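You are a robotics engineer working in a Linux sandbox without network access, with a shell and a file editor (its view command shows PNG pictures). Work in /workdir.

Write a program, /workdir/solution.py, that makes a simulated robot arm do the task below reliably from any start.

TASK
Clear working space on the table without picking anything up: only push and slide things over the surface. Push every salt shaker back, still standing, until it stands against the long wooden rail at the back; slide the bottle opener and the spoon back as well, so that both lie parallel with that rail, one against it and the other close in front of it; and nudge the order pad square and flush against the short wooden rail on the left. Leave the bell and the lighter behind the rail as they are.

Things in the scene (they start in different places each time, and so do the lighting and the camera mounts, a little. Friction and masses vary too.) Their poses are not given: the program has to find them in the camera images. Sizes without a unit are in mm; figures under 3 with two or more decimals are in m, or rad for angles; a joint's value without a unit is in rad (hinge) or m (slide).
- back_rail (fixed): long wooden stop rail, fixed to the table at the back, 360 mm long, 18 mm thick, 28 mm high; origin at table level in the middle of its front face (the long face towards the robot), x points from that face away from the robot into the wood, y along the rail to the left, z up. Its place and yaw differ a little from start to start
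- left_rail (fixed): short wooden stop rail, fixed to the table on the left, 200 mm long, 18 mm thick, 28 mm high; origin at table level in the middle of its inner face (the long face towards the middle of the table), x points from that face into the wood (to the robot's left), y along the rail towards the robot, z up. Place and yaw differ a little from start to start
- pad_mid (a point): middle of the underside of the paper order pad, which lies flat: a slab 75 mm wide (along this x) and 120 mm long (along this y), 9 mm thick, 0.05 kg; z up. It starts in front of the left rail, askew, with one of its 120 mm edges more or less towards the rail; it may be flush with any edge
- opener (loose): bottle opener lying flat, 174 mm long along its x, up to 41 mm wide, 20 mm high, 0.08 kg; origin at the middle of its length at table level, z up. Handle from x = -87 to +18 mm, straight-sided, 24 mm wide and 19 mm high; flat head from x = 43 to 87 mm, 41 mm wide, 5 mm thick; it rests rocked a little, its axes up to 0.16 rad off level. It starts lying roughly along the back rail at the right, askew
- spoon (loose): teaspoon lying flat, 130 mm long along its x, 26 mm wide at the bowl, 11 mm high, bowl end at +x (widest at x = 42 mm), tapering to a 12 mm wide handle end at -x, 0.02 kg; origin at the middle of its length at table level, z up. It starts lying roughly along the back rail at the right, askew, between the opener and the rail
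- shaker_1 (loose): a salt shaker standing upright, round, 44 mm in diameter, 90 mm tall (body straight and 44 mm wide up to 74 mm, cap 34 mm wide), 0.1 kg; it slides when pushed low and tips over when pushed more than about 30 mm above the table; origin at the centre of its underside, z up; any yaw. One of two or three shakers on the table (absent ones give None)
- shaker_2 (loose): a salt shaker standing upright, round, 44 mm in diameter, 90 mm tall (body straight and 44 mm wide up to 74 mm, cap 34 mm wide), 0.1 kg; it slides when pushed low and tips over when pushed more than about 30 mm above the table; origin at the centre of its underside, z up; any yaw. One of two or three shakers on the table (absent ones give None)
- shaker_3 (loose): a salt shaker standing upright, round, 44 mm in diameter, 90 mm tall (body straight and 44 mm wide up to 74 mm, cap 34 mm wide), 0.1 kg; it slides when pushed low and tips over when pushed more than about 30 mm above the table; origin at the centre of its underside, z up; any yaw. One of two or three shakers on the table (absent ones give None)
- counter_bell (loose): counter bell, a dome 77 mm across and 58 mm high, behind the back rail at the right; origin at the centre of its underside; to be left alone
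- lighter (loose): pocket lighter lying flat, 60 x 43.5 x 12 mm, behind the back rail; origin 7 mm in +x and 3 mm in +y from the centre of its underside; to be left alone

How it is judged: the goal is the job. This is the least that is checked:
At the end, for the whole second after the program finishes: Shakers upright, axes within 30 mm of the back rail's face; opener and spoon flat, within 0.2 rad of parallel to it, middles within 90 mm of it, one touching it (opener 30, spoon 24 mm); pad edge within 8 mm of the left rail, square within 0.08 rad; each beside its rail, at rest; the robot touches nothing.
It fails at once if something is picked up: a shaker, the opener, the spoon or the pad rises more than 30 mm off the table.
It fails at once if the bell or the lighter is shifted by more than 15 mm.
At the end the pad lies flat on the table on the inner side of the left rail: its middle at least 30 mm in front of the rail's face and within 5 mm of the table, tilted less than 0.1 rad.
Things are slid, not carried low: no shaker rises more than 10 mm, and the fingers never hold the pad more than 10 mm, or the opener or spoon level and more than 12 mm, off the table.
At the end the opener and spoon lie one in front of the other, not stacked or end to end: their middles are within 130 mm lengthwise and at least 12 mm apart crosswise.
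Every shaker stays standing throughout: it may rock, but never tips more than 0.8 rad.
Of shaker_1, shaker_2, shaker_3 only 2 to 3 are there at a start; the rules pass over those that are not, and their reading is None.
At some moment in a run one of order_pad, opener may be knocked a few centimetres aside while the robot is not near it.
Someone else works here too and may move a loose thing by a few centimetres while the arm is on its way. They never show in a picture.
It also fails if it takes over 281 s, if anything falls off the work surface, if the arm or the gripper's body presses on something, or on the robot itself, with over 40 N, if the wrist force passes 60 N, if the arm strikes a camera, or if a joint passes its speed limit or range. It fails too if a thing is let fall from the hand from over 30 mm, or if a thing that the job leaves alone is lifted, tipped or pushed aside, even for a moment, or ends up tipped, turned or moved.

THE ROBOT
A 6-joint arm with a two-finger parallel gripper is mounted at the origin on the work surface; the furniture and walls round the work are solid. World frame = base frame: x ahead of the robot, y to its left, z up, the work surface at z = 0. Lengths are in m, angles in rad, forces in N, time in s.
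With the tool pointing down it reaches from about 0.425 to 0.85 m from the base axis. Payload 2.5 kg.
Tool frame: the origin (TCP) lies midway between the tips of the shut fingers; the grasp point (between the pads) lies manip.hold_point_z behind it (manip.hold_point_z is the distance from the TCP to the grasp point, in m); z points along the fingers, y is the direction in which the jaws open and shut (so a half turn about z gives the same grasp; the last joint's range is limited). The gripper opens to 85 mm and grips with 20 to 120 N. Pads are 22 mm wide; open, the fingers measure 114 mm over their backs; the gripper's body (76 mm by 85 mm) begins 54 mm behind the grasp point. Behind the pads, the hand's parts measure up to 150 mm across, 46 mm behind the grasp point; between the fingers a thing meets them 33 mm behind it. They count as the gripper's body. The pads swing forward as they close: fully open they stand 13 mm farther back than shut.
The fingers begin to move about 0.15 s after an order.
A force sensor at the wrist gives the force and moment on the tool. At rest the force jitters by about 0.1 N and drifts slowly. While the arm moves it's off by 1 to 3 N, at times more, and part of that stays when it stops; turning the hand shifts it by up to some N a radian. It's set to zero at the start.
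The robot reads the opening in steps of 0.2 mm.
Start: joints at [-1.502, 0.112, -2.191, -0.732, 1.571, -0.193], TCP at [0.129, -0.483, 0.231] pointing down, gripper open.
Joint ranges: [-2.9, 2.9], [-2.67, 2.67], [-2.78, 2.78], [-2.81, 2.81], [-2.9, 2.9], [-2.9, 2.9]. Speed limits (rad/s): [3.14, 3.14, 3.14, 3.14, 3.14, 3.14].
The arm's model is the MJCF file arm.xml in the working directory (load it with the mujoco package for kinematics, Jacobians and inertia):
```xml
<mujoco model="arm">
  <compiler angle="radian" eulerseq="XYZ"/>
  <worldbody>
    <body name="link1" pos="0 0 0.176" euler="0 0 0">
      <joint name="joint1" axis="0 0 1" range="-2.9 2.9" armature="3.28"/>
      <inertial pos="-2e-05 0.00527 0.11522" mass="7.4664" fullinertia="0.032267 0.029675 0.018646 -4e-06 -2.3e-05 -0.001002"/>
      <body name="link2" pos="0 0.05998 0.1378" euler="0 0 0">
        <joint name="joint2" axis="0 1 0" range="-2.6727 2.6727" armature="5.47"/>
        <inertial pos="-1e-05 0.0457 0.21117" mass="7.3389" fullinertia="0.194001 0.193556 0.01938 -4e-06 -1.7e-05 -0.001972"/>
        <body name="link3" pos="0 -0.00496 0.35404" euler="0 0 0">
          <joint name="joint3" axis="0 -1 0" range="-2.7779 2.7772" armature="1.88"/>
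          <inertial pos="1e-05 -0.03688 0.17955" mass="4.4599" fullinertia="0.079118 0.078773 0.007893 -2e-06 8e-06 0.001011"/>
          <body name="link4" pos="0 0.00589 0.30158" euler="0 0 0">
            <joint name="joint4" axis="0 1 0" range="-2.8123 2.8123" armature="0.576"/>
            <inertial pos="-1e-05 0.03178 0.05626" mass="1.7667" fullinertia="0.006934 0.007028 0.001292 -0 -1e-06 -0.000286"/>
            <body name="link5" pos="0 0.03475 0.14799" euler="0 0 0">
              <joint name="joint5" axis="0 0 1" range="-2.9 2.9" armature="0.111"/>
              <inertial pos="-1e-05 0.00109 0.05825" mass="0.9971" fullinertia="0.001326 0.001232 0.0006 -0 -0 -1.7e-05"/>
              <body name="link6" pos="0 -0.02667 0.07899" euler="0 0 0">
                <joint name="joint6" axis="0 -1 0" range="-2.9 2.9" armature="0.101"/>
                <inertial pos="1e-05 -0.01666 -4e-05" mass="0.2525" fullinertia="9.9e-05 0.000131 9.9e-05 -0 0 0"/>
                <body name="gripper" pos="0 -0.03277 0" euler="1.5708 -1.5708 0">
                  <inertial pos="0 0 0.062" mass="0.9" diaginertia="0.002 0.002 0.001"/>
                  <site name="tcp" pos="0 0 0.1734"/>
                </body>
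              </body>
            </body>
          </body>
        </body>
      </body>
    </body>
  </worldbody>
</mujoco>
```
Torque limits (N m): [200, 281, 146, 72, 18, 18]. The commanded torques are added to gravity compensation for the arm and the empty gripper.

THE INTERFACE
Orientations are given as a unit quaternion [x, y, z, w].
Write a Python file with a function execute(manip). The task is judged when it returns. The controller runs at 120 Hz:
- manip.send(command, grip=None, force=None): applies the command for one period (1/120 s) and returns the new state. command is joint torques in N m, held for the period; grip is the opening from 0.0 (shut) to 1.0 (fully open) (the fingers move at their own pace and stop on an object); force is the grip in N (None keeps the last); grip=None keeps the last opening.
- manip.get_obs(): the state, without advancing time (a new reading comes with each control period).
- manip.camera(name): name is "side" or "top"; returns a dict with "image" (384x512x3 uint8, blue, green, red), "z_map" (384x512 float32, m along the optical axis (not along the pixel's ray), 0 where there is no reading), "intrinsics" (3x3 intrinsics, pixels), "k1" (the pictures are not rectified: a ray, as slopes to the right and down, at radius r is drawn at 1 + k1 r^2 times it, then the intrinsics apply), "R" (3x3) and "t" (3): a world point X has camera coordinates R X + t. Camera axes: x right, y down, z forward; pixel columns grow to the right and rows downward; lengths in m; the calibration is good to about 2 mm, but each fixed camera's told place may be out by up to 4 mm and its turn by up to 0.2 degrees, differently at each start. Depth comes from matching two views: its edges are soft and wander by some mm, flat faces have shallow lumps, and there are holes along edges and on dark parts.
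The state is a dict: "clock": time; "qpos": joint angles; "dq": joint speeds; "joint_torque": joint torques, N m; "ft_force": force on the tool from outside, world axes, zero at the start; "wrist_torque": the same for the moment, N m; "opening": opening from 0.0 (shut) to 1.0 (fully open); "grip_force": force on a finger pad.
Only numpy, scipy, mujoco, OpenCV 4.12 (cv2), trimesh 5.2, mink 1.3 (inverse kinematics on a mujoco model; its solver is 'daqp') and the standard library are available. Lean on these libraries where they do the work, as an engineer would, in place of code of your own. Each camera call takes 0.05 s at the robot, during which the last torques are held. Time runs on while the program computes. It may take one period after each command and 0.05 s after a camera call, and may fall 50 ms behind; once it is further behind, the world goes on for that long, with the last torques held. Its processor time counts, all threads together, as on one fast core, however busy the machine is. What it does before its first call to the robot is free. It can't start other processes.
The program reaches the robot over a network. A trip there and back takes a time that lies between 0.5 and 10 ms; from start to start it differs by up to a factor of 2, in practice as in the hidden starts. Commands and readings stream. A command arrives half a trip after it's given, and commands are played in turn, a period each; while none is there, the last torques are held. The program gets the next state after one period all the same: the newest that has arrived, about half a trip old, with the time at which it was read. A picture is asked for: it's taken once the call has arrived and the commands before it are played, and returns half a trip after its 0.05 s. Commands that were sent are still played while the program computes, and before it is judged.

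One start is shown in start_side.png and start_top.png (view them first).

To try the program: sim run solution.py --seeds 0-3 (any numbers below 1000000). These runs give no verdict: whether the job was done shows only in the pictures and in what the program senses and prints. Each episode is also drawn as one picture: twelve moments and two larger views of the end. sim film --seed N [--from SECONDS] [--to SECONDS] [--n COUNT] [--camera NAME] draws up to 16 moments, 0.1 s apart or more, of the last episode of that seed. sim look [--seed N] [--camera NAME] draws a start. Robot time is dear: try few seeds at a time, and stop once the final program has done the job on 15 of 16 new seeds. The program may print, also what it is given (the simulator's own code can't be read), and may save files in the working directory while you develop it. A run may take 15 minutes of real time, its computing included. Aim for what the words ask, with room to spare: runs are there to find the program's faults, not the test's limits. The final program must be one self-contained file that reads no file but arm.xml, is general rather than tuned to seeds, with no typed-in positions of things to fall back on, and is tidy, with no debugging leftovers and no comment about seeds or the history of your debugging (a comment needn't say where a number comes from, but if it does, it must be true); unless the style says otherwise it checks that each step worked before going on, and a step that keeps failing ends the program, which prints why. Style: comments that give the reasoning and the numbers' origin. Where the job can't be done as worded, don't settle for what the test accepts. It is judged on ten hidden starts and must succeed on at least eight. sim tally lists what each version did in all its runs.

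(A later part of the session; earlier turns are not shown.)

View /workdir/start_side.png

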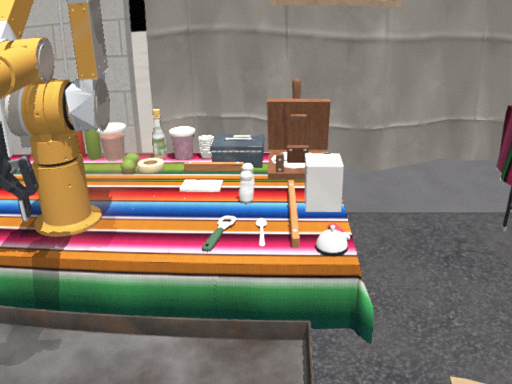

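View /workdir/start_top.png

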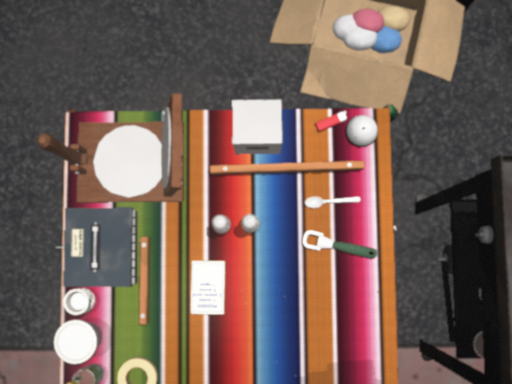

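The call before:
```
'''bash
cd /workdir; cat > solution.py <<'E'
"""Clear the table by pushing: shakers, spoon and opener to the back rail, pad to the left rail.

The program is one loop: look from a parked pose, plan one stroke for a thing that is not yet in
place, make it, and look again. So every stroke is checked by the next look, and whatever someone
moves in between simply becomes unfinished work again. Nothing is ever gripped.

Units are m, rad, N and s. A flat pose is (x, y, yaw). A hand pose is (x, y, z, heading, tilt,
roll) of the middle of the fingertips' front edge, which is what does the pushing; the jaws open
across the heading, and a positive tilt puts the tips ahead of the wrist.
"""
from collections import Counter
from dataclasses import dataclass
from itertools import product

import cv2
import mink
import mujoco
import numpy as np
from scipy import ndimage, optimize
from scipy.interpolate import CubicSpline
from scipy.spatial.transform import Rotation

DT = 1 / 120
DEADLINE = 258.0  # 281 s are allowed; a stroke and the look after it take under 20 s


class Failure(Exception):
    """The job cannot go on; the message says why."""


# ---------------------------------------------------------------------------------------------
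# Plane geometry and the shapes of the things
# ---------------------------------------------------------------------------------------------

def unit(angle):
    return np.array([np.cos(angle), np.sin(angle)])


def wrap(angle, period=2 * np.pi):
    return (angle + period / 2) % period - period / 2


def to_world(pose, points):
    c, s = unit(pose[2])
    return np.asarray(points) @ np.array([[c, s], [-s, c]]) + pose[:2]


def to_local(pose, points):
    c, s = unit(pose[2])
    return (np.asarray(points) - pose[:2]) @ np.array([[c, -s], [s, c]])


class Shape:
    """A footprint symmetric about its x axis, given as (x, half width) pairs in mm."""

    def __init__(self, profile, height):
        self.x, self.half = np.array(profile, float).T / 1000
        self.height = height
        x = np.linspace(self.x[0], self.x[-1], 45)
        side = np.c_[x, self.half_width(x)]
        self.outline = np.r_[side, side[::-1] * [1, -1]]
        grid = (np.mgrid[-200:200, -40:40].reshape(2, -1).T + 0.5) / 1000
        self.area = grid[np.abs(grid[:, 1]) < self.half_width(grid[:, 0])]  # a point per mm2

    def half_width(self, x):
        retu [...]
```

```text
data/g0_898.pkl 0.52 0.94 spoon 63.9 mm, -113 along, -0.135 rad; opener 159.8 mm, -120 along, +0.258 rad; pad 132.4 mm, -32 along, +0.063 rad; shakers 125.9 (+24), 69.7 (+87) {'back': array([0.587, 0.049, 0.01 ]), 'left': array([0.327, 0.37 , 1.537])}
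   0.02 ('back', array([ 0.574, -0.059,  0.018,  0.01 ,  0.   ,  0.   ]), array([ 0.588, -0.059,  0.018,  0.01 ,  0.   ,  0.   ]), 0.012)
   0.02 ('left', array([0.267, 0.358, 0.018, 1.537, 0.   , 0.   ]), array([0.268, 0.372, 0.018, 1.537, 0.   , 0.   ]), 0.012)
   0.02 ('spoon', array([ 0.507, -0.06 ,  0.001, -0.023, -0.1  ,  0.   ]), array([ 0.568, -0.057,  0.001,  0.177, -0.1  ,  0.   ]), 0.004)
   0.00 None
   0.46 None
   0.03 ('pad', array([ 0.357,  0.191,  0.001,  1.6  , -0.1  ,  0.   ]), array([ 0.355,  0.294,  0.001,  1.537, -0.1  ,  0.   ]), 0.004)
   0.14 ('shakers', array([0.432, 0.072, 0.018, 0.01 , 0.33 , 0.15 ]), array([0.513, 0.073, 0.018, 0.01 , 0.33 , 0.15 ]), 0.0)
data/g1_897.pkl 0.51 0.96 spoon 79.1 mm, -123 along, -0.187 rad; opener 175.5 mm, -118 along, -0.082 rad; pad 136.7 mm, -12 along, +0.040 rad; shakers 84.9 (+16), 116.8 (+153) {'back': array([0.593, 0.064, 0.044]), 'left': array([0.332, 0.378, 1.563])}
   0.02 ('back', array([ 0.584, -0.044,  0.018,  0.044,  0.   ,  0.   ]), array([ 0.598, -0.044,  0.018,  0.044,  0.   ,  0.   ]), 0.012)
   0.02 ('left', array([0.272, 0.364, 0.018, 1.563, 0.   , 0.   ]), array([0.272, 0.378, 0.018, 1.563, 0.   , 0.   ]), 0.012)
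   0.03 ('spoon', array([ 0.503, -0.057,  0.001, -0.041, -0.1  ,  0.   ]), array([ 0.578, -0.042,  0.001,  0.211, -0.1  ,  0.   ]), 0.004)
   0.00 None
   0.50 None
   0.03 ('pad', array([ 0.345,  0.196,  0.001,  1.603, -0.1  ,  0.   ]), array([ 0.344,  0.303,  0.001,  1.563, -0.1  ,  0.   ]), 0.004)
   0.17 ('shakers', array([0.441, 0.211, 0.018, 0.031, 0.4  , 0.   ]), array([0.544, 0.214, 0.018, 0.031, 0.4  , 0.   ]), 0.005)
data/g2_896.pkl 0.49 0.95 spoon 61.6 mm, -119 along, -0.001 rad; opener 151.0 mm, -136 along, -0.155 rad; pad 95.9 mm, +7 along, -0.470 rad; shakers 134.4 (+10), 102.8 (+78), 102.4 (+149) {'back': array([ 0.6  ,  0.053, -0.05 ]), 'left': array([ 0.352,  0.379, -4.692])}
   0.03 ('back', array([ 0.581, -0.054,  0.018, -0.05 ,  0.   ,  0.   ]), array([ 0.595, -0.055,  0.018, -0.05 ,  0.   ,  0.   ]), 0.012)
   0.03 ('left', array([ 0.293,  0.364,  0.018, -4.692,  0.   ,  0.   ]), array([ 0.292,  0.378,  0.018, -4.692,  0.   ,  0.   ]), 0.012)
   0.03 ('spoon', array([ 0.516, -0.06 ,  0.001,  0.051, -0.1  ,  0.   ]), array([ 0.576, -0.052,  0.001,  0.117, -0.1  ,  0.   ]), 0.004)
   0.00 None
   0.46 None
   0.03 ('pad', array([ 0.328,  0.242,  0.001, -5.162, -0.1  ,  0.   ]), array([ 0.348,  0.304,  0.001, -4.692, -0.1  ,  0.   ]), 0.004)
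   0.27 ('shakers', array([ 0.438,  0.071,  0.018, -0.05 ,  0.33 ,  0.15 ]), array([ 0.524,  0.067,  0.018, -0.05 ,  0.33 ,  0.15 ]), 0.0)
data/g3_900.pkl 0.50 0.96 spoon 53.9 mm, -115 along, -0.153 rad; opener 157.7 mm, -128 along, +0.112 rad; pad 108.0 mm, +8 along, -0.278 rad; shakers 107.5 (+14), 113.3 (+82), 130.3 (+143) {'back': array([ 0.594,  0.054, -0.042]), 'left': array([0.347, 0.377, 1.526])}
   0.03 ('back', array([ 0.575, -0.053,  0.018, -0.042,  0.   ,  0.   ]), array([ 0.589, -0.054,  0.018, -0.042,  0.   ,  0.   ]), 0.012)
   0.03 ('left', array([0.286, 0.366, 0.018, 1.526, 0.   , 0.   ]), array([0.287, 0.38 , 0.018, 1.526, 0.   , 0.   ]), 0.012)
   0.03 ('spoon', array([ 0.519, -0.054,  0.001, -0.093, -0.1  ,  0.   ]), array([ 0.57 , -0.051,  0.001,  0.125, -0.1  ,  0.   ]), 0.004)
   0.00 None
   0.03 ('opener', array([ 0.414, -0.094,  0.001,  0.052, -0.1  ,  0.   ]), array([ 0.526, -0.094,  0.001, -0.06 , -0.1  ,  0.   ]), 0.0)
   0.03 ('pad', array([ 0.319,  0.227,  0.001,  1.249, -0.1  ,  0.   ]), array([ 0.335,  0.303,  0.001,  1.526, -0.1  ,  0.   ]), 0.004)
   0.30 ('shakers', array([0.46 , 0.065, 0.018, 0.258, 0.4  , 0.15 ]), array([0.517, 0.08 , 0.018, 0.258, 0.4  , 0.15 ]), 0.0)
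data/g4_931.pkl 0.50 0.96 spoon 67.6 mm, -110 along, +0.106 rad; opener 170.4 mm, -128 along, -0.048 rad; pad 108.0 mm, -22 along, -0.002 rad; shakers 97.8 (+16), 128.1 (+141) {'back': array([ 0.599,  0.056, -0.046]), 'left': array([0.34 , 0.374, 1.54 ])}
   0.02 ('back', array([ 0.58 , -0.051,  0.018, -0.046,  0.   ,  0.   ]), array([ 0.594, -0.052,  0.018, -0.046,  0.   ,  0.   ]), 0.012)
   0.03 ('left', array([0.28 , 0.362, 0.018, 1.54 , 0.   , 0.   ]), array([0.28 , 0.376, 0.018, 1.54 , 0.   , 0.   ]), 0.012)
   0.03 ('spoon', array([ 0.509, -0.05 ,  0.001,  0.162, -0.1  ,  0.   ]), array([ 0.575, -0.049,  0.001,  0.121, -0.1  ,  0.   ]), 0.004)
   0.00 None
   0.49 None
   0.03 ('pad', array([ 0.358,  0.22 ,  0.001,  1.538, -0.1  ,  0.   ]), array([ 0.36 ,  0.298,  0.001,  1.54 , -0.1  ,  0.   ]), 0.004)
   0.20 ('shakers', array([ 0.449,  0.204,  0.018, -0.046,  0.4  ,  0.   ]), array([ 0.564,  0.199,  0.018, -0.046,  0.4  ,  0.   ]), 0.005)
data/g5_934.pkl 0.49 0.95 spoon 73.1 mm, -124 along, -0.248 rad; opener 170.0 mm, -125 along, +0.222 rad; pad 87.4 mm, +5 along, -0.186 rad; shakers 103.5 (+9), 96.6 (+80) {'back': array([ 0.6  ,  0.058, -0.023]), 'left': array([0.327, 0.373, 1.524])}
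   0.02 ('back', array([ 0.583, -0.05 ,  0.018, -0.023,  0.   ,  0.   ]), array([ 0.597, -0.05 ,  0.018, -0.023,  0.   ,  0.   ]), 0.012)
   0.02 ('left', array([0.266, 0.362, 0.018, 1.524, 0.   , 0.   ]), array([0.267, 0.376, 0.018, 1.524, 0.   , 0.   ]), 0.012)
   0.02 ('spoon', array([ 0.508, -0.057,  0.001, -0.169, -0.1  ,  0.   ]), array([ 0.578, -0.047,  0.001,  0.144, -0.1  ,  0.   ]), 0.004)
   0.00 None
   0.50 None
   0.03 ('pad', array([ 0.307,  0.242,  0.001,  1.338, -0.1  ,  0.   ]), array([ 0.318,  0.298,  0.001,  1.524, -0.1  ,  0.   ]), 0.004)
   0.18 ('shakers', array([ 0.468,  0.07 ,  0.018, -0.023,  0.33 ,  0.15 ]), array([ 0.558,  0.068,  0.018, -0.023,  0.33 ,  0.15 ]), 0.005)
data/gh10_1327.pkl 0.51 0.95 spoon 73.3 mm, -114 along, -0.182 rad; opener 182.7 mm, -118 along, -0.273 rad; pad 137.1 mm, -23 along, +0.085 rad; shakers 132.3 (+20), 123.1 (+153) {'back': array([ 0.598,  0.053, -0.014]), 'left': array([ 0.328,  0.374, -4.7  ])}
   0.02 ('back', array([ 0.583, -0.055,  0.018, -0.014,  0.   ,  0.   ]), array([ 0.597, -0.055,  0.018, -0.014,  0.   ,  0.   ]), 0.012)
   0.02 ('left', array([ 0.268,  0.36 ,  0.018, -4.7  ,  0.   ,  0.   ]), array([ 0.268,  0.374,  0.018, -4.7  ,  0.   ,  0.   ]), 0.012)
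   0.02 ('spoon', array([ 0.507, -0.054,  0.001, -0.094, -0.1  ,  0.   ]), array([ 0.577, -0.052,  0.001,  0.153, -0.1  ,  0.   ]), 0.004)
   0.00 None
   0.51 None
   0.03 ('pad', array([ 0.357,  0.192,  0.001, -4.615, -0.1  ,  0.   ]), array([ 0.352,  0.3  ,  0.001, -4.7  , -0.1  ,  0.   ]), 0.004)
   0.18 ('shakers', array([ 0.438,  0.075,  0.018, -0.014,  0.33 ,  0.   ]), array([ 0.557,  0.074,  0.018, -0.014,  0.33 ,  0.   ]), 0.005)
data/gh11_1359.pkl 0.47 0.92 spoon 70.7 mm, -123 along, -0.198 rad; opener 148.3 mm, -130 along, +0.058 rad; pad 96.9 mm, -18 along, -0.071 rad; shakers 92.9 (+18), 129.3 (+83) {'back': array([0.588, 0.06 , 0.001]), 'left': array([0.338, 0.38 , 1.532])}
   0.02 ('back', array([ 0.574, -0.048,  0.018,  0.001,  0.   ,  0.   ]), array([ 0.588, -0.048,  0.018,  0.001,  0.   ,  0.   ]), 0.012)
   0.02 ('left', array([0.278, 0.368, 0.018, 1.532, 0.   , 0.   ]), array([0.278, 0.382, 0.018, 1.532, 0.   , 0.   ]), 0.012)
   0.02 ('spoon', array([ 0.501, -0.058,  0.001, -0.095, -0.1  ,  0.   ]), array([ 0.568, -0.046,  0.001,  0.168, -0.1  ,  0.   ]), 0.004)
   0.02 ('opener', array([ 0.44 , -0.079,  0.005,  1.63 ,  0.   ,  0.   ]), array([ 0.423, -0.08 ,  0.005,  1.63 ,  0.   ,  0.   ]), 0.0)
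   0.44 None
   0.02 ('pad', array([ 0.348,  0.237,  0.001,  1.461, -0.1  ,  0.   ]), array([ 0.354,  0.304,  0.001,  1.532, -0.1  ,  0.   ]), 0.004)
   0.16 ('shakers', array([ 0.431,  0.135,  0.018,  0.301,  0.33 , -0.15 ]), array([ 0.539,  0.168,  0.018,  0.301,  0.33 , -0.15 ]), 0.0)
data/gh12_1362.pkl 0.48 0.92 spoon 59.7 mm, -107 along, -0.035 rad; opener 160.4 mm, -119 along, +0.028 rad; pad 124.4 mm, +7 along, +0.343 rad; shakers 103.7 (+16), 95.5 (+88), 112.4 (+151) {'back': array([ 0.585,  0.049, -0.012]), 'left': array([ 0.321,  0.369, -4.679])}
   0.03 ('back', array([ 0.57 , -0.059,  0.018, -0.012,  0.   ,  0.   ]), array([ 0.584, -0.059,  0.018, -0.012,  0.   ,  0.   ]), 0.012)
   0.03 ('left', array([ 0.262,  0.353,  0.018, -4.679,  0.   ,  0.   ]), array([ 0.261,  0.367,  0.018, -4.679,  0.   ,  0.   ]), 0.012)
   0.03 ('spoon', array([ 0.507, -0.054,  0.001,  0.055, -0.1  ,  0.   ]), array([ 0.564, -0.056,  0.001,  0.155, -0.1  ,  0.   ]), 0.004)
   0.00 None
   0.47 None
   0.03 ('pad', array([ 0.335,  0.202,  0.001, -4.336, -0.1  ,  0.   ]), array([ 0.317,  0.294,  0.001, -4.679, -0.1  ,  0.   ]), 0.004)
   0.25 ('shakers', array([ 0.453,  0.067,  0.018, -0.012,  0.33 ,  0.15 ]), array([ 0.544,  0.066,  0.018, -0.012,  0.33 ,  0.15 ]), 0.005)
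data/gh7_1329.pkl 0.47 0.89 spoon 60.2 mm, -132 along, -0.253 rad; opener 167.5 mm, -131 along, +0.172 rad; pad 113.6 mm, -11 along, -0.254 rad; shakers 102.0 (+20), 84.4 (+85), 73.2 (+148) {'back': array([0.59 , 0.05 , 0.002]), 'left': array([ 0.335,  0.365, -4.665])}
   0.03 ('back', array([ 0.576, -0.058,  0.018,  0.002,  0.   ,  0.   ]), array([ 0.59 , -0.058,  0.018,  0.002,  0.   ,  0.   ]), 0.012)
   0.03 ('left', array([ 0.276,  0.349,  0.018, -4.665,  0.   ,  0.   ]), array([ 0.275,  0.363,  0.018, -4.665,  0.   ,  0.   ]), 0.012)
   0.03 ('spoon', array([ 0.514, -0.075,  0.001, -0.149, -0.1  ,  0.   ]), array([ 0.57 , -0.063,  0.001,  0.169, -0.1  ,  0.   ]), 0.004)
   0.00 None
   0.46 None
   0.03 ('pad', array([ 0.342,  0.208,  0.001, -4.919, -0.1  ,  0.   ]), array([ 0.349,  0.291,  0.001, -4.665, -0.1  ,  0.   ]), 0.004)
   0.21 ('shakers', array([0.459, 0.07 , 0.018, 0.002, 0.4  , 0.15 ]), array([0.513, 0.07 , 0.018, 0.002, 0.4  , 0.15 ]), 0.0)
data/gh8_1331.pkl 0.45 0.88 spoon 67.9 mm, -119 along, +0.186 rad; opener 177.5 mm, -133 along, -0.041 rad; pad 118.2 mm, -13 along, -0.103 rad; shakers 136.7 (+10), 78.7 (+75), 104.5 (+149) {'back': array([ 0.6  ,  0.054, -0.043]), 'left': array([0.347, 0.376, 1.54 ])}
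   0.02 ('back', array([ 0.581, -0.053,  0.018, -0.043,  0.   ,  0.   ]), array([ 0.595, -0.054,  0.018, -0.043,  0.   ,  0.   ]), 0.012)
   0.03 ('left', array([0.286, 0.364, 0.018, 1.54 , 0.   , 0.   ]), array([0.287, 0.378, 0.018, 1.54 , 0.   , 0.   ]), 0.012)
   0.03 ('spoon', array([ 0.51 , -0.062,  0.001,  0.245, -0.1  ,  0.   ]), array([ 0.576, -0.051,  0.001,  0.124, -0.1  ,  0.   ]), 0.004)
   0.00 None
   0.47 None
   0.03 ('pad', array([ 0.35 ,  0.212,  0.001,  1.437, -0.1  ,  0.   ]), array([ 0.357,  0.301,  0.001,  1.54 , -0.1  ,  0.   ]), 0.004)
   0.23 ('shakers', array([ 0.435,  0.071,  0.018, -0.043,  0.33 ,  0.15 ]), array([ 0.535,  0.067,  0.018, -0.043,  0.33 ,  0.15 ]), 0.0)
data/gh9_1328.pkl 0.46 0.88 spoon 59.1 mm, -119 along, +0.122 rad; opener 145.4 mm, -128 along, -0.253 rad; pad 133.0 mm, +14 along, +0.214 rad; shakers 127.2 (+9), 74.3 (+74), 97.2 (+144) {'back': array([ 0.594,  0.061, -0.043]), 'left': array([ 0.355,  0.379, -4.704])}
   0.02 ('back', array([ 0.575, -0.046,  0.018, -0.043,  0.   ,  0.   ]), array([ 0.589, -0.046,  0.018, -0.043,  0.   ,  0.   ]), 0.012)
   0.02 ('left', array([ 0.296,  0.364,  0.018, -4.704,  0.   ,  0.   ]), array([ 0.295,  0.378,  0.018, -4.704,  0.   ,  0.   ]), 0.012)
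   0.03 ('spoon', array([ 0.513, -0.054,  0.001,  0.181, -0.1  ,  0.   ]), array([ 0.57 , -0.043,  0.001,  0.124, -0.1  ,  0.   ]), 0.004)
   0.00 None
   0.40 None
   0.03 ('pad', array([ 0.353,  0.201,  0.001, -4.49 , -0.1  ,  0.   ]), array([ 0.342,  0.303,  0.001, -4.704, -0.1  ,  0.   ]), 0.004)
   0.22 ('shakers', array([ 0.439,  0.077,  0.018, -0.043,  0.33 ,  0.15 ]), array([ 0.529,  0.073,  0.018, -0.043,  0.33 ,  0.15 ]), 0.0)
```

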